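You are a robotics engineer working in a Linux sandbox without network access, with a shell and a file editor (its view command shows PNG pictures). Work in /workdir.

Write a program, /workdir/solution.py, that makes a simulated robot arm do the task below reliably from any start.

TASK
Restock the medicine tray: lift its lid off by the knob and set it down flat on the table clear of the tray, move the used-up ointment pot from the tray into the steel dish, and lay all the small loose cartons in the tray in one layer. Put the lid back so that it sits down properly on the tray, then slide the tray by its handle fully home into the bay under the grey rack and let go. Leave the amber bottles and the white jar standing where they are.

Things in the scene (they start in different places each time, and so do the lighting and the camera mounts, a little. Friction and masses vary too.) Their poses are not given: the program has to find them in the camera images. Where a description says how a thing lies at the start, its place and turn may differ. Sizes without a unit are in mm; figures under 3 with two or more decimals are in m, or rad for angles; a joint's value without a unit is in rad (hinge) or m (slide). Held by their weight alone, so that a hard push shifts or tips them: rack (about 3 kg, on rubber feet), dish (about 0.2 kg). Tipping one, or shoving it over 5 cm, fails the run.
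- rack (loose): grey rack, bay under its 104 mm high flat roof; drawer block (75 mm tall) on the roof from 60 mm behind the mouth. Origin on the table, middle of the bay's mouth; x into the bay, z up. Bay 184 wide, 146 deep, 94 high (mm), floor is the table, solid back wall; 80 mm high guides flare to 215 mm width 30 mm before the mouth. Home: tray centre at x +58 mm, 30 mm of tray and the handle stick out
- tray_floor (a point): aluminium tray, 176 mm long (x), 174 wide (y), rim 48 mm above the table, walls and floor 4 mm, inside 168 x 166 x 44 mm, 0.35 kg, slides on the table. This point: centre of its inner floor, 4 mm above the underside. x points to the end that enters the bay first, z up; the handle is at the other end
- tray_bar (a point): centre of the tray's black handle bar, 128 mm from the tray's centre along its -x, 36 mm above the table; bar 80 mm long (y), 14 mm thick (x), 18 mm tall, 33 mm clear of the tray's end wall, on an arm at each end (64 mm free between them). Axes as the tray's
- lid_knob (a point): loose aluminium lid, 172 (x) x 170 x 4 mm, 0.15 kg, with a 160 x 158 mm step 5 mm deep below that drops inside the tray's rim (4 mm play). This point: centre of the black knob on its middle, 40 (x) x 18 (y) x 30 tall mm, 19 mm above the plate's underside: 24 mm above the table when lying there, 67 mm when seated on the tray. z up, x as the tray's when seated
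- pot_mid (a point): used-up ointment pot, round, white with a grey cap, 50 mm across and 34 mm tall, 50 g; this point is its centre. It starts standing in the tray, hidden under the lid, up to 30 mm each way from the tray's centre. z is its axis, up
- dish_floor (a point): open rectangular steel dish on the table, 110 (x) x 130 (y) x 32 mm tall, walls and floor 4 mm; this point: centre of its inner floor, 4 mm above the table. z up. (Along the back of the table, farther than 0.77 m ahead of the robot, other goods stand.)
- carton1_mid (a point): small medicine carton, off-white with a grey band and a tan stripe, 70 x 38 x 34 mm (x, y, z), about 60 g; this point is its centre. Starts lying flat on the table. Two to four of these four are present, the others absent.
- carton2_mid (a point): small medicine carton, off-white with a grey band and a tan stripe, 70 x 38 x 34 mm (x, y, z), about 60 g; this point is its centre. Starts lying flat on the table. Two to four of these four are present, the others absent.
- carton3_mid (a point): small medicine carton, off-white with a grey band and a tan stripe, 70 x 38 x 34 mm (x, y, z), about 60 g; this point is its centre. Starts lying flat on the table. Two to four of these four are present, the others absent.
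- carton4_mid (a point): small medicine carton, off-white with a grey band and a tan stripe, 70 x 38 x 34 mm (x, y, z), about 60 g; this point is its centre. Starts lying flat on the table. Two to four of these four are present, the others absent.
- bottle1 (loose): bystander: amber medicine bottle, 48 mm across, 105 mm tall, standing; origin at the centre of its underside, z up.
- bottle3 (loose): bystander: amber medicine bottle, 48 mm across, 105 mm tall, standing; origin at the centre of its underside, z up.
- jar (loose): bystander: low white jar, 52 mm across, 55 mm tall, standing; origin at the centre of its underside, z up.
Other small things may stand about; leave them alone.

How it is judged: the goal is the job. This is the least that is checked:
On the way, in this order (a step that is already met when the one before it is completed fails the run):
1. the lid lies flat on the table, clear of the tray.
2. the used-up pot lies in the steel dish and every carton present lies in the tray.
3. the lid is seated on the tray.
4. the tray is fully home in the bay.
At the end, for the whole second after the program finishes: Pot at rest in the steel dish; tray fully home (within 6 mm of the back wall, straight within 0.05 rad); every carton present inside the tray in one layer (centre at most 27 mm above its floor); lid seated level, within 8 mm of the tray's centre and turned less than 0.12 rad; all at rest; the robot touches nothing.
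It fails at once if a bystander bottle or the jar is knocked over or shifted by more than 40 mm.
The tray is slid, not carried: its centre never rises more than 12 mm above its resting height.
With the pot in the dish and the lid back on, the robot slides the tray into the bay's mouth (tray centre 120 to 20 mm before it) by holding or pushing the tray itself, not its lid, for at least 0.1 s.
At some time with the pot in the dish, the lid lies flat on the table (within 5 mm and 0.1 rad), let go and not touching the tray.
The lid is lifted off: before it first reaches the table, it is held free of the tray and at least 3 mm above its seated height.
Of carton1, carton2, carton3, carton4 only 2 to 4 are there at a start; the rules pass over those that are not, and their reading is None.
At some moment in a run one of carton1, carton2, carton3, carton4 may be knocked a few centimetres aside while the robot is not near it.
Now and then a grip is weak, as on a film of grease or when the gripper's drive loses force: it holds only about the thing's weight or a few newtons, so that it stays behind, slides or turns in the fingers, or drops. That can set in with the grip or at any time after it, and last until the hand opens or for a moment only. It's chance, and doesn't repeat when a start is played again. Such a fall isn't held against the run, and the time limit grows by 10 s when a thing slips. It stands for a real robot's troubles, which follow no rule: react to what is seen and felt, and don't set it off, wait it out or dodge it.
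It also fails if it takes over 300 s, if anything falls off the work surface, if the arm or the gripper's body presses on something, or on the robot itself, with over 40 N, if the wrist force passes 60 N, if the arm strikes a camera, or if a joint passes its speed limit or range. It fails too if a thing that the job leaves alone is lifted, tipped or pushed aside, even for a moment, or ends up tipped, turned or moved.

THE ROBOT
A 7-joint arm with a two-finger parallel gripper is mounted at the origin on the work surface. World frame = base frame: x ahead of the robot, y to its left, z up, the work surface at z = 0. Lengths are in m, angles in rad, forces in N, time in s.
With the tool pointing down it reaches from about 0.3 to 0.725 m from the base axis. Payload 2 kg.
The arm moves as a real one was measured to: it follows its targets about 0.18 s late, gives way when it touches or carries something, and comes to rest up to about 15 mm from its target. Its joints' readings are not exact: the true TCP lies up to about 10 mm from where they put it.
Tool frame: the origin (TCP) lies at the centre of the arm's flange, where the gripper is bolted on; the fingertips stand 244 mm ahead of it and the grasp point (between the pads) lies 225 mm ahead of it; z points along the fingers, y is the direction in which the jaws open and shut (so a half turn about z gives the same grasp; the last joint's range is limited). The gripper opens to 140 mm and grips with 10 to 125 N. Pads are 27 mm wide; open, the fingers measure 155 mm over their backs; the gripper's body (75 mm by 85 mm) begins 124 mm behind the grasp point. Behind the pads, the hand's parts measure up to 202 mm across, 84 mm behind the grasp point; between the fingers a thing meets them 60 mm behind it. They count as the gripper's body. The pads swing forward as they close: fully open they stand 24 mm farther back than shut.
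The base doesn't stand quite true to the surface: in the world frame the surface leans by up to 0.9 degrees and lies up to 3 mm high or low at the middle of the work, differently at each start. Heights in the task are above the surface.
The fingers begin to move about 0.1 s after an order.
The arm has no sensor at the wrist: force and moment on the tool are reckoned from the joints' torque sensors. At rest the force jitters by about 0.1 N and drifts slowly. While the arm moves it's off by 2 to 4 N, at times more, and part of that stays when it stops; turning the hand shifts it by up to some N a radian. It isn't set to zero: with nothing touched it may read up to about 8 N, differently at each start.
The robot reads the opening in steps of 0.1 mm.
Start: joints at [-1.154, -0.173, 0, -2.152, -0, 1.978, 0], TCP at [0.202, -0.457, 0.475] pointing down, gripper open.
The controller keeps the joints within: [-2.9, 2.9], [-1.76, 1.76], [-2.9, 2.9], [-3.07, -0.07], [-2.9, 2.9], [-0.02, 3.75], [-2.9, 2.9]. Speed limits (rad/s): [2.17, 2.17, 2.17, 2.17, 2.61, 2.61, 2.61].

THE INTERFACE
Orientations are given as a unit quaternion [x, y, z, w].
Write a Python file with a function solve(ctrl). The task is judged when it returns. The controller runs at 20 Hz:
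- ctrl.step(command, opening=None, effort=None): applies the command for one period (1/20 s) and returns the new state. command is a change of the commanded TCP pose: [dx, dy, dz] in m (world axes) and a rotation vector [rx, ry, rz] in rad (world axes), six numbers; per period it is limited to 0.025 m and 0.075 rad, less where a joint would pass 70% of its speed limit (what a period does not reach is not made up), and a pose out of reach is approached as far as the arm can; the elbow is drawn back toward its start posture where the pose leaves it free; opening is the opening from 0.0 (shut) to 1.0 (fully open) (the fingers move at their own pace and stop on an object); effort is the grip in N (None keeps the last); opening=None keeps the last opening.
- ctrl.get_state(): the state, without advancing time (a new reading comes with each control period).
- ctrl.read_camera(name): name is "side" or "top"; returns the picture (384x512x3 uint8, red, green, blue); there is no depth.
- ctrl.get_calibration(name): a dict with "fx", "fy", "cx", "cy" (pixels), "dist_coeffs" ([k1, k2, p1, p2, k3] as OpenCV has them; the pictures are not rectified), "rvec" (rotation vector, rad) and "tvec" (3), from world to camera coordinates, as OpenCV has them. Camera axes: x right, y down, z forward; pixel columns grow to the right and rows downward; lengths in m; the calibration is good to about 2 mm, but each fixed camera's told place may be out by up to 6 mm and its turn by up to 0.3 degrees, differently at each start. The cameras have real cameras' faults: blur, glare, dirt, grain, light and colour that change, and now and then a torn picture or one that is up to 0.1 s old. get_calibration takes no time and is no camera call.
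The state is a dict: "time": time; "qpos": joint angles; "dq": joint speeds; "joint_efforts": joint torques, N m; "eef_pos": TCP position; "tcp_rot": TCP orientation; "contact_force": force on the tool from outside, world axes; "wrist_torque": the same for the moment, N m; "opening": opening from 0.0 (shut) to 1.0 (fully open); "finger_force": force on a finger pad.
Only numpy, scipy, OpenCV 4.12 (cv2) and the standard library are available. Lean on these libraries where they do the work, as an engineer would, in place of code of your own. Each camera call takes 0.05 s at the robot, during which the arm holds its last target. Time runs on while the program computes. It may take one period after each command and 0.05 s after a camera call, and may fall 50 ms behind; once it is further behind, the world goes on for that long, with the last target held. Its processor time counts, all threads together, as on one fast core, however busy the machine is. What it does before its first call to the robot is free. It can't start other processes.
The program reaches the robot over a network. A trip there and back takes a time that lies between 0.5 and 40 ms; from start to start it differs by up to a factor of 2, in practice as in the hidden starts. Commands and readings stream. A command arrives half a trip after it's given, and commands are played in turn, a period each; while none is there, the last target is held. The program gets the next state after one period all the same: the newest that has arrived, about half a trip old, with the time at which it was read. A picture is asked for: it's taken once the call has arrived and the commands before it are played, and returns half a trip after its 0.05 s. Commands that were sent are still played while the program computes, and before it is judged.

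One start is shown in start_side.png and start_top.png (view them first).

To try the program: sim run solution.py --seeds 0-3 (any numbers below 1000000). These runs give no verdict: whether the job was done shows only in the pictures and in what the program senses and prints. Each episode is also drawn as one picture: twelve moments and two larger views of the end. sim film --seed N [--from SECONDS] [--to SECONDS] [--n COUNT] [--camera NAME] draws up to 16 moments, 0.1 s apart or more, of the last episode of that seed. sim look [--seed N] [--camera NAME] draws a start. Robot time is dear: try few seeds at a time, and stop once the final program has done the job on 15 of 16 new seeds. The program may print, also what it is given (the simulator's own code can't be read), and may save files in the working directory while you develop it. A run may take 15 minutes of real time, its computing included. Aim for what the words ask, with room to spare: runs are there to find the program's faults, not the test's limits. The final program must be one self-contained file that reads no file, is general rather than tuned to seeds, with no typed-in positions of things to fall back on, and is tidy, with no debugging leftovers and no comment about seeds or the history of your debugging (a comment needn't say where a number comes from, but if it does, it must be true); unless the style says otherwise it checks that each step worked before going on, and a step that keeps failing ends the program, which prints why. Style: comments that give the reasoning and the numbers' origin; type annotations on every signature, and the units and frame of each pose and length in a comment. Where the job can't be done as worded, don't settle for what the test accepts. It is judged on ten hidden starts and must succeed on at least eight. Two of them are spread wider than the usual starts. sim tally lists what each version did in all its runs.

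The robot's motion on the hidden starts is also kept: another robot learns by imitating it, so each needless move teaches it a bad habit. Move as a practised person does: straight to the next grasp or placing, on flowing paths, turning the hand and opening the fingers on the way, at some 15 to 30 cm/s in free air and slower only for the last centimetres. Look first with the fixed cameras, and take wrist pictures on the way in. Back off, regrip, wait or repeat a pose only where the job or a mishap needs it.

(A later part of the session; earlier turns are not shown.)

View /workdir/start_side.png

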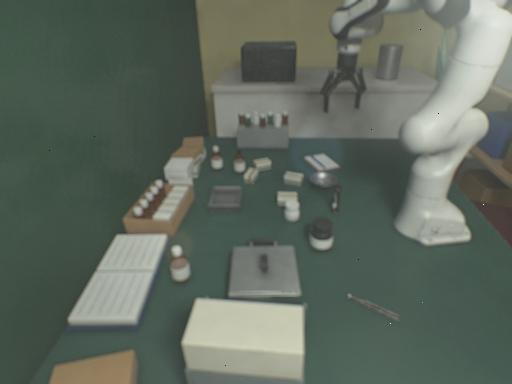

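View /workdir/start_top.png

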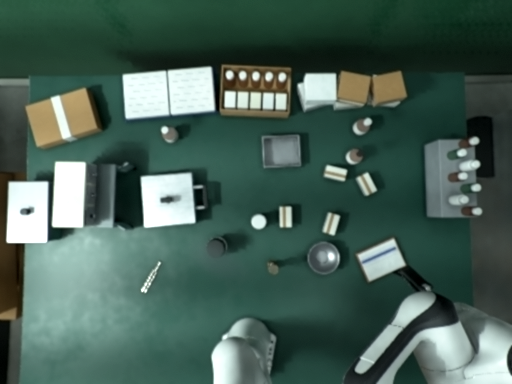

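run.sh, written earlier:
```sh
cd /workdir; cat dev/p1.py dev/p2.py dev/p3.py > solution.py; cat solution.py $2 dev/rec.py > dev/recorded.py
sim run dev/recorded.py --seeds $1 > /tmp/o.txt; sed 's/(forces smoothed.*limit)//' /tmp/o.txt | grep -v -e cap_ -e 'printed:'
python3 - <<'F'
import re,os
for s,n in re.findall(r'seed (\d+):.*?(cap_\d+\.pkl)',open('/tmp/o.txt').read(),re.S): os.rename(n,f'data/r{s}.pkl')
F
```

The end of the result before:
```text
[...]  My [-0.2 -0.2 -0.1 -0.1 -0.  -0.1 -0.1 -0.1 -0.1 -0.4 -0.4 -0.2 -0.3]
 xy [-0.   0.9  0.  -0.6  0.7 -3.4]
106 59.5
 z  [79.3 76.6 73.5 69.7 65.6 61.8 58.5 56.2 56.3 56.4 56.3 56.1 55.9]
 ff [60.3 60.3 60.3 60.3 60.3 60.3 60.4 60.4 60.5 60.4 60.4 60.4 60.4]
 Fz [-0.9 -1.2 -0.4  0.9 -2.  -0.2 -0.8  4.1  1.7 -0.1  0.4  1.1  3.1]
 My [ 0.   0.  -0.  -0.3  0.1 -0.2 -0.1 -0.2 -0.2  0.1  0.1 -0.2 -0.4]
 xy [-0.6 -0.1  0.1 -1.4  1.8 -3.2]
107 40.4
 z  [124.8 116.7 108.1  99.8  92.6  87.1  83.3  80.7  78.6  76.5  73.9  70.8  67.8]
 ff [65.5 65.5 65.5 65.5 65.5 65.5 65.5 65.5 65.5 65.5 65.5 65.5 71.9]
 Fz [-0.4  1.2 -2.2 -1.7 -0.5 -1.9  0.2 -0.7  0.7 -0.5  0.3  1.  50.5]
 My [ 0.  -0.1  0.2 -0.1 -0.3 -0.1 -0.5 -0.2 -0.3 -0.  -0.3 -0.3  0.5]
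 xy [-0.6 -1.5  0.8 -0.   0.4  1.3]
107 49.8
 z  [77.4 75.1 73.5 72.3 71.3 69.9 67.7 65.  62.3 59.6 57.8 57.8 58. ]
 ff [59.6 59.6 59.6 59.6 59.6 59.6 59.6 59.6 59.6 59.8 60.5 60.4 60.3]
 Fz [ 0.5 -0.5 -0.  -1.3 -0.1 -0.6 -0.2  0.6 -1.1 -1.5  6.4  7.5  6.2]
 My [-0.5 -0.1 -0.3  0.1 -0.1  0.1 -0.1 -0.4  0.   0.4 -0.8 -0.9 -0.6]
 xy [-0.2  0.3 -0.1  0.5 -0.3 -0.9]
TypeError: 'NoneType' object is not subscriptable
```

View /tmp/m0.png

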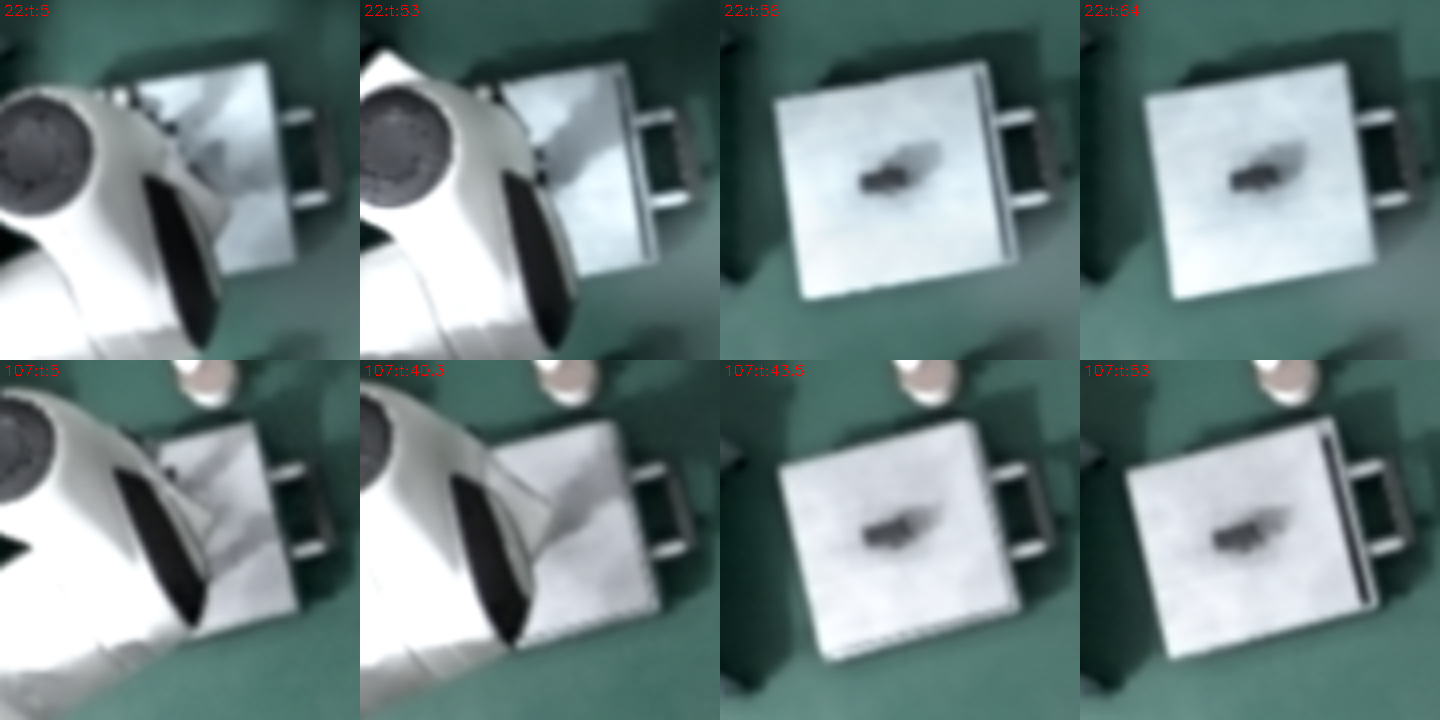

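```bash
cd /workdir; PYTHONPATH=dev python3 - <<'E'
from ed import sub
sub('dev/p1.py','def find_pot(','''def lid_gap(top: View, tray: Array) -> float:
    """Darkness (0 to 1) of the slit that opens at the handle's end when the lid rides up the other."""
    points = [(x, y, TRAY[2]) for x in np.arange(-0.092, -0.06, 0.001) for y in np.linspace(-0.07, 0.07, 15)]
    points = to_world(tray, points)
    levels = top.sample(top.red, points).reshape(-1, 15)
    banks = np.minimum(np.maximum.accumulate(levels), np.maximum.accumulate(levels[::-1])[::-1])
    return float(np.median((1 - levels / banks).max(0)))


def lid_overhang(side: View, tray: Array) -> float:
    """How far (px) the lid's edge at the handle's end stands out in a side picture of the tray."""
    edges = LID_SEATED_EDGES[(LID_SEATED_EDGES[:, 3] < 0) & (np.abs(LID_SEATED_EDGES[:, 1]) > 0.045)]
    return float(np.median(side.edge_offsets(tray, edges, 5)[1]))


def find_pot(''')
E
cat > dev/ts.py <<'E'
import pickle,sys,glob; sys.path.insert(0,'dev')
from p1 import *
ims=[]
for s in sys.argv[1:]:
    d=pickle.load(open(f'data/r{s}.pkl','rb')); P=d['pics']; C={n:Camera(d['cal'][n]) for n in d['cal']}; V=lambda p:View(C[p['name']],[p['rgb']],p['balls']); t0=P[2]['tray']; align_side_camera(V(P[1]),t0)
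    for i,p in enumerate(P):
      if i>8 and abs(p['pose'][2]+p['off'][2]-.06)<.012 and p['name']=='top' and not p['hold'] and p['state']['opening']<.27:
        T=p['tray']; q=P[i+1] if P[i+1]['name']=='side' else P[i-1]
        print(s,round(p['state']['time']),'gap %.2f (%.2f) over %.1f (%.1f)'%(lid_gap(V(p),T),lid_gap(V(P[0]),t0),lid_overhang(V(q),T),lid_overhang(V(P[1]),t0)),d['low'][-2])
        cc=C['top'].project([to_world(T,(-.06,0,.05))])[0]; ims.append(cv2.putText(cv2.resize(cv2.getRectSubPix(p['rgb'][...,::-1].copy(),(44,64),tuple(cc)),None,fx=3,fy=3,interpolation=cv2.INTER_CUBIC),s,(0,12),0,.5,(0,0,255)))
    if s=='107':
      for t in (43,52):
        p=next(p for p in P if p['state']['time']>t); T=p['tray']; lid=V(p).fit(T,LID_SEATED_EDGES).pose;H=lambda t:np.append(to_world(t,(-.113,0)),t[2])
        print(to_local(T,lid)*1e3,to_local(T,find_lid(V(p),Grid.about(T,.24,.008),.052).pose)*1e3,'knob',(to_local(T,follow_patch(V(P[0]),V(p),t0,lid,(.07,.05,.067)))*1e3).round(1),(to_local(H(T),follow_patch(V(P[0]),V(p),H(t0),H(T),(.04,.11,.041)))*1e3).round(1))
while len(ims)%11: ims.append(ims[0]*0)
cv2.imwrite('/tmp/m1.png',np.vstack([np.hstack(ims[i:i+11]) for i in range(0,len(ims),11)]))
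E
python3 dev/ts.py 1 5 9 11 12 16 18 22 100 101 102 103 104 105 106 107 108
```

View /tmp/m1.png

```text
1 41 gap 0.00 (0.00) over 0.4 (-0.1) H! 1/-0.8
5 40 gap 0.00 (0.00) over 1.1 (1.4) H! 3/0.4
9 59 gap 0.00 (0.00) over 0.1 (0.1) H! 2/0.6
11 65 gap 0.00 (0.00) over 0.3 (0.7) H! 4/-1.3
12 62 gap 0.00 (0.00) over 0.7 (0.6) H! 3/1.1
16 48 gap 0.00 (0.00) over -0.0 (0.3) H! 2/-0.8
18 40 gap 0.00 (0.00) over 1.6 (0.7) H! 1/-1.4
22 53 gap 0.16 (0.00) over 1.3 (1.9) H! 1/1.1
22 61 gap 0.00 (0.00) over 1.7 (1.9) H! 1/1.1
100 52 gap 0.00 (0.00) over -0.2 (0.3) H! 2/-0.8
101 64 gap 0.00 (0.00) over 0.6 (0.8) H! 3/2.0
102 64 gap 0.00 (0.00) over -0.8 (0.3) H! 3/-0.6
103 59 gap 0.00 (0.00) over -0.2 (-0.2) H! 3/-0.2
104 40 gap 0.00 (0.00) over 0.6 (0.8) H! 2/-1.0
105 59 gap 0.00 (0.00) over 0.2 (0.6) H! 2/-0.3
106 59 gap 0.00 (0.00) over -0.1 (0.4) H! 3/0.2
107 40 gap 0.00 (0.00) over 1.2 (2.1) H! 2/2.2
107 50 gap 0.30 (0.00) over 1.6 (2.1) H! 2/2.2
[ 0.40175592 -0.40482504] [ 0.72448887 -0.29996578] knob [ 3.9 -4.4] [-0.5  0.5]
[14.1062141  -2.83195249] [14.16293544 -2.88076604] knob [13.6 -3.3] [ 1.  -3.5]
108 57 gap 0.00 (0.00) over 1.4 (1.4) H! 4/0.7
```

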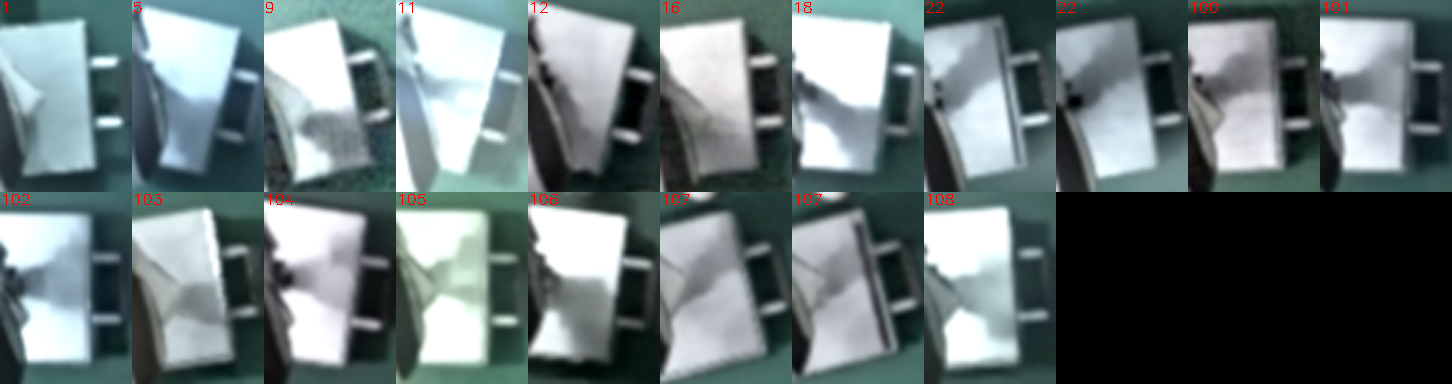

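```bash
cd /workdir; PYTHONPATH=dev python3 - <<'E'
from ed import sub
sub('dev/p3.py',
('        # On the rim its step holds','    def lid_is_seated'),'''        # Its step on the rim holds the knob 2 to 5 mm up; but after a weak grip it may have slid
        # in the fingers, and only a look can tell.
        if arm.pose()[2] - seat[2] > 0.0012 and not arm.weak:
            self.feel_for_seat(seat)
        felt = -0.003 < arm.pose()[2] - seat[2] <= 0.0015 and not arm.weak
        self.release(0.01)
        overhang = lid_overhang(self.look("side"), self.tray) - self.first_overhang
        if not felt or overhang > 2 or lid_gap(self.top, self.tray) > 0.03:
            raise Mishap("the lid may not have sat down")

    def feel_for_seat(self, seat: Array) -> None:
        """Rub the lid round a loop about the hand pose seat (as read) until it drops in."""
        arm = self.arm
        dropped = min(arm.pose()[2] - 0.0015, seat[2] + 0.001)
        for share in np.linspace(0, 1, 36):
            radius = 0.007 * min(5 * share, 1, 5 * (1 - share))
            arm.step(seat + np.append(-radius * heading(self.tray[2] + 10 * (share - 0.2)), (-0.004, 0)))
            arm.watch()
            if arm.pose()[2] < dropped:
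                break
        arm.yield_to_contact()

''','''        views, handle = (self.first_top''','''        self.lid[2] = self.tray[2] + wrapped(self.lid[2] - self.tray[2], np.pi)
        views, handle = (self.first_top''',
'return bool(np.all(np.abs(corners) < np.array(TRAY_INSIDE) / 2))','return bool(np.all(np.abs(corners) < np.array(TRAY_INSIDE) / 2)) and lid_gap(self.top, self.tray) < 0.03',
'''self.lid, self.handle()
''','''self.lid.copy(), self.handle()
        self.first_overhang = lid_overhang(side, self.tray)
''',
('        if quality(fit) > 0.75 and fit.visible > 0.6:','        self.lid, self.lid_z = lying'),'''        if quality(fit) > 0.75 and fit.visible > 0.6:
            lying = fit.pose
            self.learn_across(lying, left, 0.0015)
        else:
            lying[:2] += lying[:2] - self.placing(self.lid, 0.0, lying, lying[2])[:2]
        # Even a reckoned place ties the offsets here and at the tray, so that the way back fits.
        self.learn_along(self.lid, lying, left, 0.003 if arm.weak else 0.0007)
''')
E
cat > dev/inject.py <<'E'


import pickle as _p0
_PLAN = {2: ('carton', .15), 3: ('pot', .17), 4: ('lid', .22), 6: ('carton', 'tray'), 7: ('pot', 'dish'), 8: ('lid2', .05), 10: ('bar', .06), 13: ('pot', 'lift'), 14: ('lid', 'lift'), 15: ('carton', 'rim'), 17: ('carton','lift'), 19: ('lid2','tray'), 20: ('lid',.08), 21: ('pot',.07), 24: ('carton','handle')}
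_run0 = Job.run
def _run(job):
    ctrl, arm = job.ctrl, job.arm; tv = ctrl.get_calibration('top')['tvec']
    what, when = next((v for s, v in _PLAN.items() if np.allclose(_CAL[s], tv)), (None, None)); n = [0]
    class Wrap:
        def step(s, c, op, eff):
            h = arm.holding
            if h and n[0] == 0:
                kind = 'pot' if h > .044 else 'carton' if h > .03 else 'bar' if h < .0135 else 'lid2' if job.laid else 'lid'
                p = arm.pose(); go = {'tray': apart(p, job.tray) < .08, 'rim': apart(p, job.tray) < .15, 'handle': apart(p, job.tray) < .19, 'dish': apart(p, job.dish) < .02, 'lift': p[2] > arm.taken[2] + .005}[when] if isinstance(when, str) else when and apart(p, arm.taken) > when
                if kind == what and go: n[0] = 1; s.w = (h + .008) / STROKE; print('inject', what, when, round(arm.state['time'], 1))
            if 0 < n[0] < 6: n[0] += 1; op = s.w
            return ctrl.step(c, op, eff)
    Arm.taken = property(lambda a: job.taken); arm.ctrl = Wrap()
    sl = job.slide_home
    def slide():
        if not hasattr(job, 'chk'):
            job.chk = 1; r = job.lid_is_seated(); print('SEAT', r, to_local(job.tray, job.lid) * 1e3)
        sl()
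    job.slide_home = slide
    _run0(job)
Job.run = _run
E
python3 -c "
import pickle
print('_CAL =',{s:pickle.load(open(f'data/s{s}.pkl','rb'))['cal']['top']['tvec'].tolist() for s in range(30)})" >> dev/inject.py; bash dev/run.sh 2,3,4,6,7,15 dev/inject.py
```

```text
seed 2: ran (7.57 s, 0.3 s of it while the program computed)
  peaks : {'wrist_N': 6.54, 'joint_speed': 0.41}
    5.8 s, taking the lid off: it slipped out of the fingers
    6.0 s, taking the lid off: it slipped out of the fingers
    6.1 s, taking the lid off: it slipped out of the fingers
    6.2 s, taking the lid off: it slipped out of the fingers
    stopped: taking the lid off failed 4 times
    e! 2/3.5
    end [-106.6   11.8] 1.392 eye [ 4.  8. -4.  2.  1.  4. -6. -0. -2.] weak [5]
seed 3: ran (60.81 s, 0.25 s of it while the program computed)
  peaks : {'wrist_N': 10.56, 'joint_speed': 0.42}
    inject pot 0.17 14.2
    14.7 s, moving the pot: it slipped out of the fingers
    SEAT False [ 2.9401 -1.6072]
    done: the tray is restocked and home
    e! 1/-0.0 | H! 1/-2.7 | e 1/0.1 | e 2/2.4 | H! 1/-0.5 | e 1/0.4 | H! 0/0.4 | e 1/1.4 | H! 2/3.4 | e! 1/-2.8 | H! 4/0.3 | e 1/1.2
    end [-1.9 -0.6] 0.001 eye [  1.  -2.  -4.   1.   1.   8.  -4. -12.   1.] weak [14]
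seed 4: ran (71.27 s, 0.21 s of it while the program computed)
  peaks : {'wrist_N': 9.63, 'joint_speed': 0.53}
    inject lid 0.22 7.1
    7.6 s, taking the lid off: it slipped out of the fingers
    SEAT True [-0.3773 -1.7431]
    done: the tray is restocked and home
    e! 1/3.7 | e! 2/0.4 | H! 1/-0.4 | e 1/1.1 | H! 1/0.9 | e 1/0.4 | H! 1/-4.1 | e 2/0.3 | H! 1/-4.2 | e 1/0.5 | H! 0/-2.1 | e! 1/0.6 | H! 2/-0.5 | e 1/-0.1
    end [0.3 0.7] -0.002 eye [-3.  6. -6. -1. -0.  3. -7.  8.  3.] weak [6]
seed 6: ran (68.71 s, 0.47 s of it while the program computed)
  peaks : {'wrist_N': 10.93, 'joint_speed': 0.43}
    /workdir/dev/recorded.py:227: RuntimeWarning: invalid value encountered in sqrt
      flat = np.sqrt(self.camera.flatten(self.red, grid, z))  # evens out bright and dim edges
    inject carton tray 21.3
    21.8 s, moving a carton: it slipped out of the fingers
    SEAT True [-0.0352  2.3627]
    done: the tray is restocked and home
    e! 3/4.4 | H! 1/2.3 | e 1/1.6 | H! 0/-1.2 | e 1/2.0 | e 1/2.0 | H! 0/-1.8 | e 1/2.1 | H! 2/-3.7 | e 0/0.7 | H! 0/-2.5 | e! 0/2.3 | H! 2/-0.6 | e 1/1.6
    end [-2.2  0.1] -0.001 eye [-2. -2. -3.  2.  7. 11. -6. 12. -2.] weak [21]
seed 7: ran (63.27 s, 0.29 s of it while the program computed)
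  peaks : {'wrist_N': 9.67, 'joint_speed': 0.45}
    inject pot dish 14.3
    14.7 s, moving the pot: it slipped out of the fingers
    SEAT True [ 1.4072 -3.4526]
    done: the tray is restocked and home
    e! 2/5.9 | H! 3/0.5 | e 1/0.4 | e 1/2.2 | H! 1/3.6 | e 1/1.9 | H! 2/1.6 | e 1/0.8 | H! 0/-1.4 | e! 1/0.0 | H! 3/-0.2 | e 1/2.0
    end [-1.8  0.5] -0.005 eye [-3.  2. -4.  2.  1.  8. -7. -1. -9.] weak [14]
seed 15: ran (60.59 s, 0.46 s of it while the program computed)
  peaks : {'wrist_N': 8.62, 'joint_speed': 0.56}
    inject carton rim 22.6
    23.0 s, moving a carton: it slipped out of the fingers
    SEAT True [ 3.2699 -0.6818]
    done: the tray is restocked and home
    e! 1/2.2 | H! 3/0.5 | e 1/0.4 | H! 1/-3.6 | e 1/1.7 | e 1/0.9 | H! 1/-1.3 | e 1/1.9 | H! 1/2.8 | e! 1/0.2 | H! 2/-1.5 | e 1/1.4
    end [-1.4 -0.5] -0.002 eye [-1.  6. -5.  1.  1.  4. -3.  1. -7.] weak [5]
seed 2 drawn, picture: /workdir/pics/film_58_2.png
seed 3 drawn, picture: /workdir/pics/film_58_3.png
seed 4 drawn, picture: /workdir/pics/film_58_4.png
seed 6 drawn, picture: /workdir/pics/film_58_6.png
seed 7 drawn, picture: /workdir/pics/film_58_7.png
seed 15 drawn, picture: /workdir/pics/film_58_15.png
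6 run
```

```bash
cd /workdir; PYTHONPATH=dev python3 - <<'E'
from ed import sub
sub('dev/p1.py','np.sqrt(self.camera.flatten(self.red, grid, z))','np.sqrt(self.camera.flatten(self.red, grid, z).clip(0))')
sub('dev/p3.py','''        self.lid = fit.pose
        return True''','''        self.lid, arm.holding = fit.pose, None
        return True''',
'''        align_side_camera(side, lid.pose)
''','''        lid = top.fit(lid.pose, TRAY_EDGES)  # the outline is really the tray's rim round the lid
        align_side_camera(side, lid.pose)
''',
'''    def release(self, play: float) -> None:
        """Open each finger by play; the top camera looks while they move."""''','''    def release(self, play: float) -> Array:
        """Open each finger by play while the top camera looks; returns the hand pose then, as read."""''',
'''        for _ in range(12):
            if arm.opening() > arm.gap - play:
                break
            arm.step()
''','''        hand = arm.pose()
        for _ in range(12):
            if arm.opening() > arm.gap - play:
                break
            arm.step()
        return hand
''','''        left = arm.pose()
        self.release(0.012)''','        left = self.release(0.012)','''        left = arm.pose()
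        self.learn_rise(FLOOR - carton.base, left)
        self.release(0.005)''','''        left = self.release(0.005)
        self.learn_rise(FLOOR - carton.base, left)''')
E
cat > dev/audit.py <<'E'
import pickle,sys,glob,re
from p1 import *
ims=[]
for s in sys.argv[1:]:
    d=pickle.load(open(f'data/r{s}.pkl','rb')); P=d['pics']; c=Camera(d['cal']['top']); T=[p for p in P if p['name']=='top']
    def crop(p,pt,w,h,k): return cv2.resize(cv2.getRectSubPix(p['rgb'][...,::-1].copy(),(w,h),tuple(c.project([pt])[0])),None,fx=k,fy=k,interpolation=cv2.INTER_CUBIC)
    seat=[p for p in T[4:] if abs(p['pose'][2]+p['off'][2]-.06)<.014 and apart(p['pose'],p['tray'])<.03 and p['laid']] or [T[-1]]
    full=[p for p in T[1:] if p['state']['time']<seat[0]['state']['time']][-1]
    o=np.hstack([crop(T[0],(.47,-.02,0),270,180,1),crop(full,(.47,-.02,0),270,180,1),crop(seat[-1],[*seat[-1]['tray'][:2]-(0,.05),.05],40,60,3),crop(T[-1],(.47,-.02,0),270,180,1)])
    ims.append(cv2.putText(o,s,(3,175),0,.6,(0,255,255),2))
if len(ims)%2: ims.append(ims[0]*0)
cv2.imwrite('/tmp/m1.png',np.vstack([np.hstack(ims[i:i+2]) for i in range(0,len(ims),2)]))
E
python3 dev/audit.py 3 4 6 7 15; python3 dev/pp.py 7 14 22 >/dev/null; cp /tmp/m0.png /tmp/a.png;  python3 dev/pp.py 15 22 30 >/dev/null; cp /tmp/m0.png /tmp/b.png; python3 dev/pp.py 4 7 14 >/dev/null; python3 -c "
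import cv2,numpy as np; cv2.imwrite('/tmp/m0.png',np.vstack([cv2.imread(f'/tmp/{n}.png')[:200,:700] for n in('a','b','m0')]))"
```

View /tmp/m1.png

View /tmp/m0.png

View /workdir/pics/film_58_15.png

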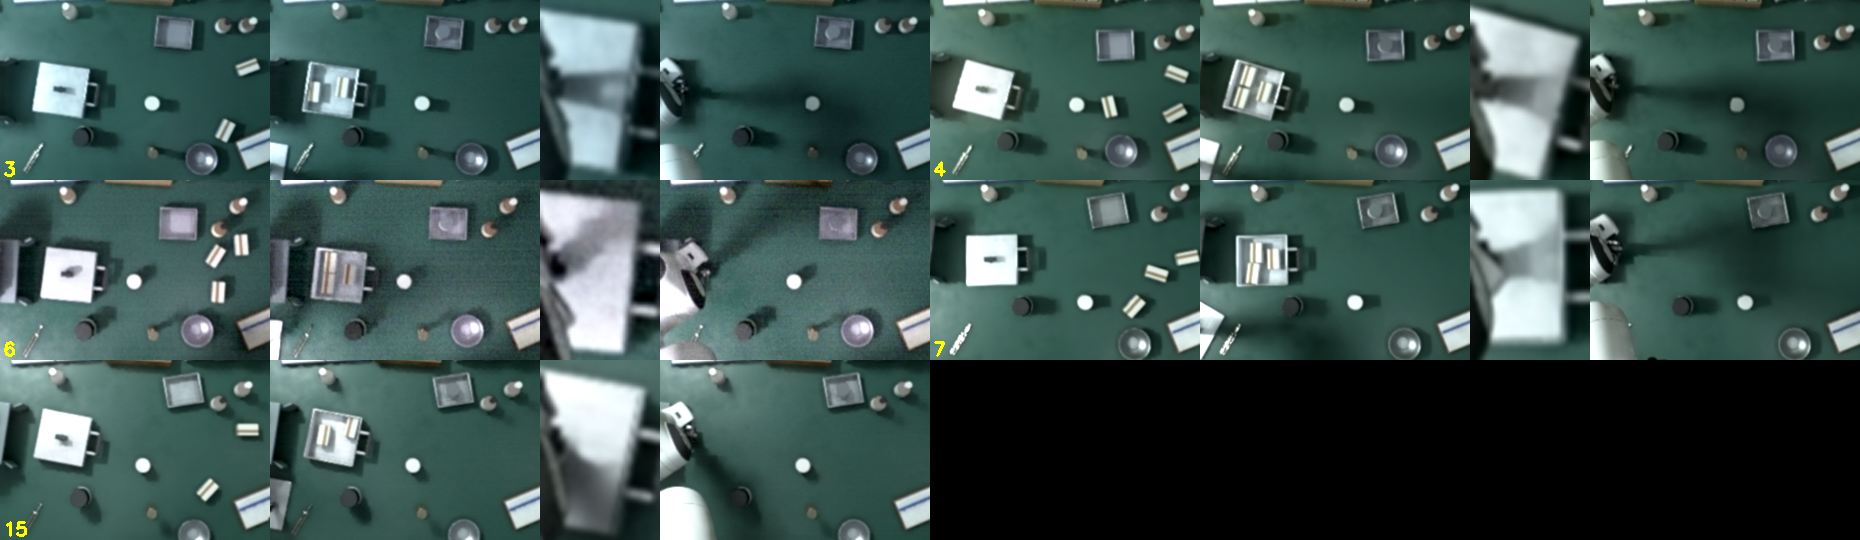

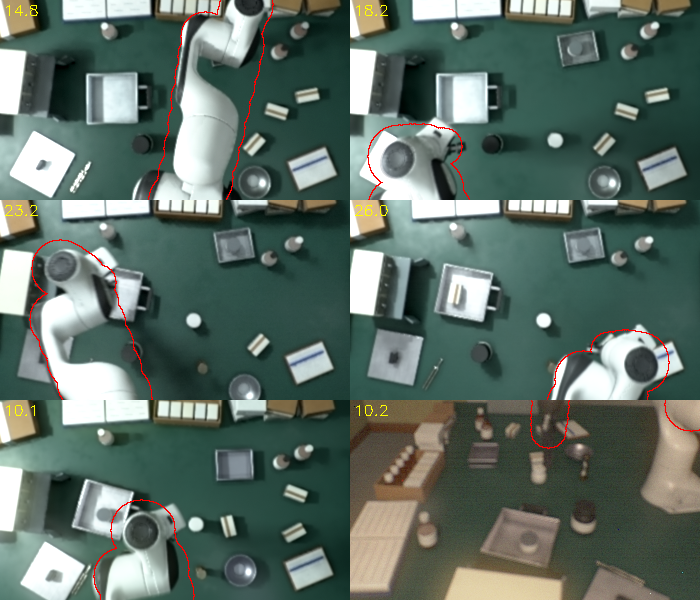

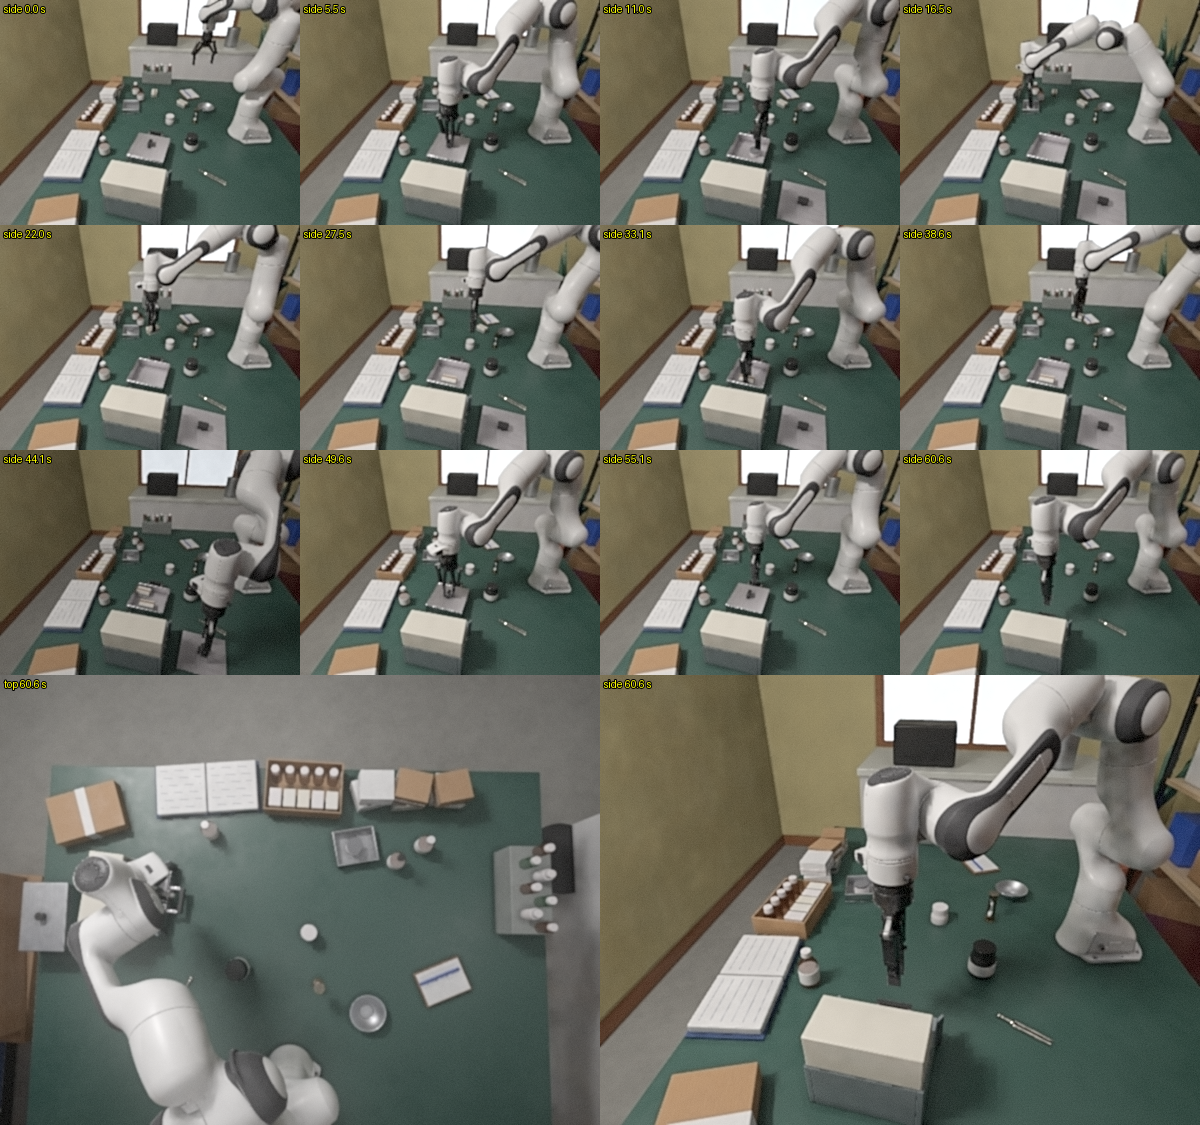

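```bash
cd /workdir; python3 dev/th.py 7 15 3 4 6 103 104 105 106; python3 dev/pp.py 7 | tail -12; python3 dev/pp.py 15 | tail -8; python3 dev/z.py 7:t:31 7:t:39 7:t:47 15:t:44; python3 - <<'E'
import pickle,sys; sys.path.insert(0,'dev')
from p1 import *
np.set_printoptions(precision=1,suppress=True)
for s in (7,15):
  for p in pickle.load(open(f'data/r{s}.pkl','rb'))['pics'][4:]: 
    if p['pose'][2]<.03 and apart(p['pose'],p['tray'])<.1: print(s,round(p['state']['time'],1),to_local(p['tray'],p['pose']+p['off'])*1e3,[to_local(p['tray'],l)*1e3 for l in p['laid']])
E
sim tally | tail -8
```

View /tmp/m1.png

View /tmp/m0.png

```bash
cd /workdir; bash dev/run.sh 2,8,10,20,21,24 dev/inject.py
```

```text
8.9 learn [0. 0. 0.] surprise -0.4 sd 6.3
8.9 learn [0.4 0.  0. ] surprise -0.2 sd 5.9
8.9 learn [ 0.8 -0.1  0. ] surprise -3.4 sd 2.8
25.2 learn [ 0.2 -0.4  0. ] surprise -0.6 sd 3.2
26.5 learn [0. 0. 0.] surprise -3.6 sd 7.5
30.8 learn [-0.1  0.9  0. ] surprise -0.6 sd 3.3
33.9 learn [ 0.7 -1.3  0. ] surprise -8.2 sd 3.5
35.3 learn [0. 0. 0.] surprise -1.6 sd 6.5
43.2 learn [0.8 0.3 0. ] surprise -1.0 sd 2.3
44.7 learn [0. 0. 0.] surprise 1.4 sd 6.1
48.2 learn [0. 0. 1.] surprise -0.0 sd 2.9
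48.7 learn [-0.1  1.   0. ] surprise -2.3 sd 2.4
9.3 learn [ 1.2 -0.1  0. ] surprise -1.9 sd 4.3
16.1 learn [0. 0. 0.] surprise 3.6 sd 7.3
31.2 learn [-0. -0.  0.] surprise -0.9 sd 2.0
32.6 learn [0. 0. 0.] surprise 1.3 sd 5.0
37.3 learn [0.2 0.8 0. ] surprise 0.3 sd 3.0
40.4 learn [ 0.2 -0.5  0. ] surprise 2.7 sd 3.5
41.7 learn [0. 0. 0.] surprise -2.8 sd 7.0
45.0 learn [0. 0. 1.] surprise -0.2 sd 3.0
7 11.9 [-19.5  -4. ] []
7 26.6 [36.8 35.9] []
7 35.4 [ 36.6 -48.4] [array([36.1, 37.2])]
7 44.9 [-35.4  -4.5] [array([36.1, 37.2]), array([ 36. , -39.5])]
15 12.2 [ 4.  24.8] []
15 29.9 [28.5  8.2] []
15 32.7 [36.7 -2.1] []
15 41.8 [-35.1  -0.5] [array([36.8, -2.7])]
version 3, dev/exp1.py: 1 runs, on seeds 1; peak wrist force 17 N, highest fall 0 mm, largest shift of a thing to be left alone 0 mm
version 4, dev/recorded.py: 2 runs, on seeds 0-1; peak wrist force 12 N, highest fall 5 mm, largest shift of a thing to be left alone 0 mm
version 5, dev/recorded.py: 3 runs, on seeds 1,9,11; peak wrist force 17 N, highest fall 1 mm, largest shift of a thing to be left alone 0 mm
version 6, dev/recorded.py: 4 runs, on seeds 5,11,16,22; peak wrist force 14 N, highest fall 0 mm, largest shift of a thing to be left alone 0 mm
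version 7, dev/recorded.py: 6 runs, on seeds 12,18,100-103; peak wrist force 20 N, highest fall 1 mm, largest shift of a thing to be left alone 0 mm
version 8, dev/recorded.py: 6 runs, on seeds 103-108; peak wrist force 12 N, highest fall 0 mm, largest shift of a thing to be left alone 0 mm
version 9, dev/recorded.py: 6 runs, on seeds 2-4,6-7,15; peak wrist force 11 N, highest fall 97 mm, largest shift of a thing to be left alone 0 mm
The program as it stands hasn't run.
```

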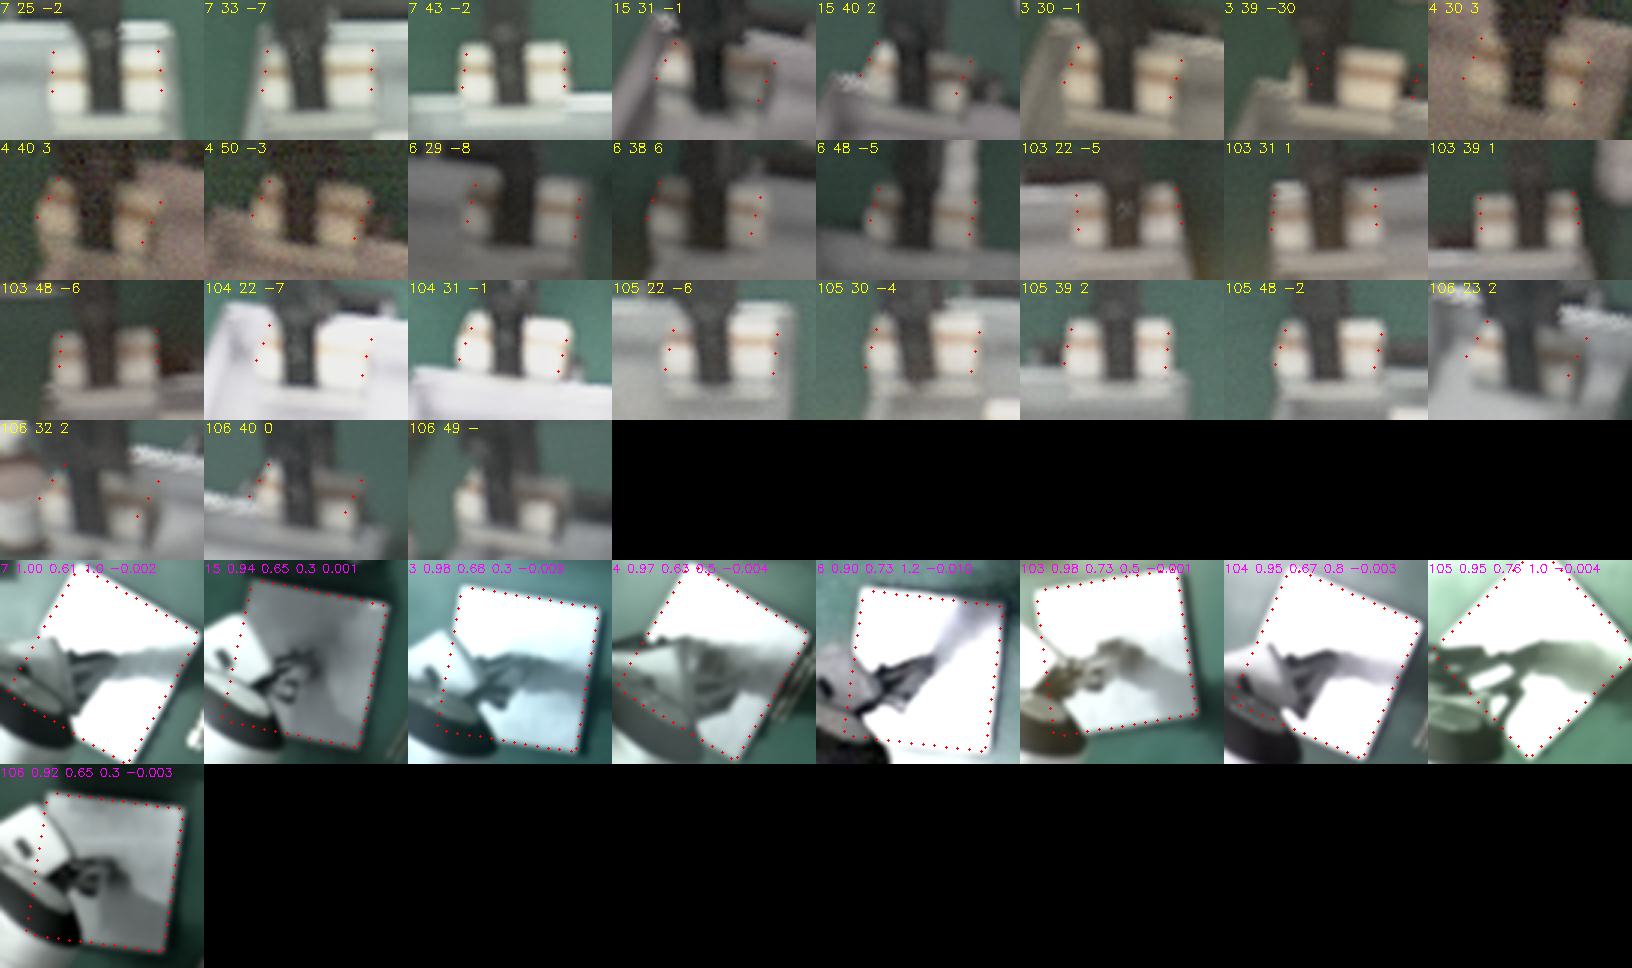

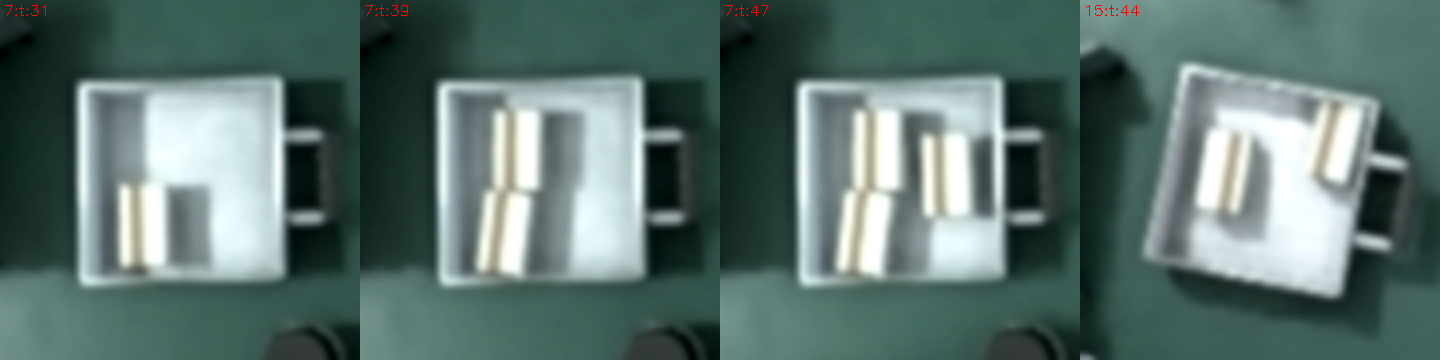

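```text
seed 2: ran (65.97 s, 0.33 s of it while the program computed)
  peaks : {'wrist_N': 8.18, 'joint_speed': 0.54}
    inject carton 0.15 19.9
    20.4 s, moving a carton: it slipped out of the fingers
    SEAT True [ 2.6273 -3.1972]
    done: the tray is restocked and home
    e! 2/3.5 | H! 3/1.3 | e 1/0.4 | H! 1/-2.8 | e 1/2.3 | e 2/2.6 | H! 0/-0.5 | e 1/2.2 | H! 1/3.4 | e 1/2.3 | H! 2/-0.8 | e! 1/0.3 | H! 3/-0.8 | e 1/1.4
    end [-0.4 -0.1] -0.002 eye [ 4.  5. -3.  1. -0.  4. -5. -1. -8.] weak [20]
seed 8: ran (72.83 s, 0.38 s of it while the program computed)
  peaks : {'wrist_N': 10.15, 'joint_speed': 0.36}
    inject lid2 0.05 54.6
    55.1 s, putting the lid back: it slipped out of the fingers
    66.3 s, putting the lid back: the lid may not have sat down
    stopped: the lid was not found again
    e! 1/0.7 | H! 3/5.0 | e 1/0.5 | H! 1/-0.2 | e 1/0.0 | H! 2/-3.6 | e 1/1.1 | H! 0/-0.6 | e 1/1.9 | H! 2/-1.8 | e 1/2.3 | H! 1/-1.2 | e! 1/1.2 | e! 1/6.4 | H! 5/3.4
    end [-227.   165.8] 1.511 eye [ 1.  2. -5. -0.  2.  4. -5.  4.  2.] weak [6]
seed 10: ran (89.28 s, 0.74 s of it while the program computed)
  peaks : {'wrist_N': 15.87, 'joint_speed': 0.53}
    37.0 s, moving a carton: it would not go into the tray and was put back
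    53.2 s, moving a carton: it would not go into the tray and was put back
    69.0 s, moving a carton: it would not go into the tray and was put back
    84.9 s, moving a carton: it would not go into the tray and was put back
    stopped: moving a carton failed 4 times
    e! 2/3.7 | H! 2/3.3 | e 2/0.7 | H! 1/-3.4 | e 1/2.5 | H! 2/1.6 | e 1/1.9 | H! 1/31.6 | H! 3/31.7 | H! 1/31.4 | H! 1/-1.9 | e 1/2.3 | H! 1/31.6 | H! 4/31.7 | H! 1/31.3 | H! 1/-2.0 | e 1/2.3 | H! 1/31.5 | H! 1/31.7 | H! 0/31.4 | H! 1/-1.9 | e 1/2.3 | H! 1/31.5 | H! 1/31.6 | H! 0/31.3 | H! 1/-2.0
    end [-185.7  106.3] 1.394 eye [ 0.  5. -3.  1.  3.  6. -6.  3. -5.] weak [12]
seed 20: ran (71.36 s, 0.32 s of it while the program computed)
  peaks : {'wrist_N': 11.91, 'joint_speed': 0.46}
    inject lid 0.08 6.7
    7.2 s, taking the lid off: it slipped out of the fingers
    SEAT False [ 2.8326 -4.4038]
    done: the tray is restocked and home
    e! 0/-0.3 | e! 1/-22.6 | H! 3/-3.1 | e 1/1.9 | H! 0/4.5 | e 1/1.4 | H! 2/-5.1 | e 1/1.4 | H! 0/-3.6 | e 1/2.2 | H! 0/-0.4 | e! 2/-3.0 | H! 3/-0.3 | e 1/1.1
    end [-2.3  0.2] -0.004 eye [ 2. -1. -8.  1.  1. 13. -6. -9. 11.] weak [6]
seed 21: ran (60.88 s, 0.23 s of it while the program computed)
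  peaks : {'wrist_N': 9.89, 'joint_speed': 0.57}
    5.9 s, taking the lid off: it slipped out of the fingers
    inject pot 0.07 16.3
    16.8 s, moving the pot: it slipped out of the fingers
    SEAT True [-3.595 -3.337]
    done: the tray is restocked and home
    e! 1/1.0 | e! 0/0.5 | H! 0/-0.5 | e 1/0.2 | e 2/2.7 | H! 1/-0.3 | e 1/0.8 | H! 2/-5.6 | e 1/1.6 | H! 2/-3.7 | e! 1/2.3 | H! 3/2.3 | e 1/1.4
    end [-1.5  0.1] -0.003 eye [ 4.  8. -4.  4. -1.  7. -5.  8.  4.] weak [5]
seed 24: ran (80.67 s, 0.94 s of it while the program computed)
  peaks : {'wrist_N': 9.59, 'joint_speed': 0.57}
    inject carton handle 21.1
    21.6 s, moving a carton: it slipped out of the fingers
    27.7 s, moving a carton: the fingers closed to 63 mm, not 38
    34.3 s, moving a carton: the fingers closed to 63 mm, not 38
    SEAT False [ 3.4537 -0.0054]
    done: the tray is restocked and home
    e! 2/5.8 | H! 2/1.9 | e 1/1.9 | H! 1/-1.2 | e 1/0.9 | e 2/0.9 | e 2/0.6 | e 1/0.4 | H! 2/3.6 | e 1/2.0 | H! 0/-0.2 | e 1/0.7 | H! 0/-1.8 | e! 1/-1.9 | H! 3/1.4 | e 1/0.2
    end [-0.5 -0.4] -0.005 eye [-5.  9. -3.  2.  5.  7. -7. -5. -8.] weak [21]
seed 2 drawn, picture: /workdir/pics/film_64_2.png
seed 8 drawn, picture: /workdir/pics/film_64_8.png
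seed 10 drawn, picture: /workdir/pics/film_64_10.png
seed 20 drawn, picture: /workdir/pics/film_64_20.png
seed 21 drawn, picture: /workdir/pics/film_64_21.png
seed 24 drawn, picture: /workdir/pics/film_64_24.png
6 run
```

```bash
cd /workdir; python3 dev/z.py 10:t:27 10:t:40 10:s:40 24:t:24.5 24:s:24.5 24:t:31 24:t:37 8:t:69; cp /tmp/m0.png /tmp/m1.png; python3 dev/pp.py 8 55 73 | tail -3; python3 - <<'E'
import pickle,sys; sys.path.insert(0,'dev')
from p1 import *
d=pickle.load(open('data/r8.pkl','rb')); p=[p for p in d['pics'] if p['name']=='top'][-1]; v=View(Camera(d['cal']['top']),[p['rgb']],p['balls'])
for q in v.rectangles(LID,.052,Grid.about(p['tray'],.24,.008),3): f=v.fit(q,LID_SEATED_EDGES); print(f,knob_contrast(v,f.pose,.052))
E
```

View /tmp/m1.png

View /tmp/m0.png

```text
49.5 learn [0. 0. 0.] surprise 1.0 sd 6.2
53.0 learn [0. 0. 1.] surprise -1.2 sd 3.6
60.6 learn [0. 0. 1.] surprise -6.4 sd 1.0
Fit(pose=array([0.54284976, 0.25515788, 0.00703558]), support=0.7708333134651184, visible=1.0, growth=0.9444265022983289) 0.540843812356036
Fit(pose=array([0.54286461, 0.2551527 , 0.00678159]), support=0.7708333134651184, visible=1.0, growth=0.9437259363928233) 0.540789142491136
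Fit(pose=array([0.54289057, 0.25513235, 0.00672816]), support=0.7708333134651184, visible=1.0, growth=0.9353818136183302) 0.5407627495024809
```

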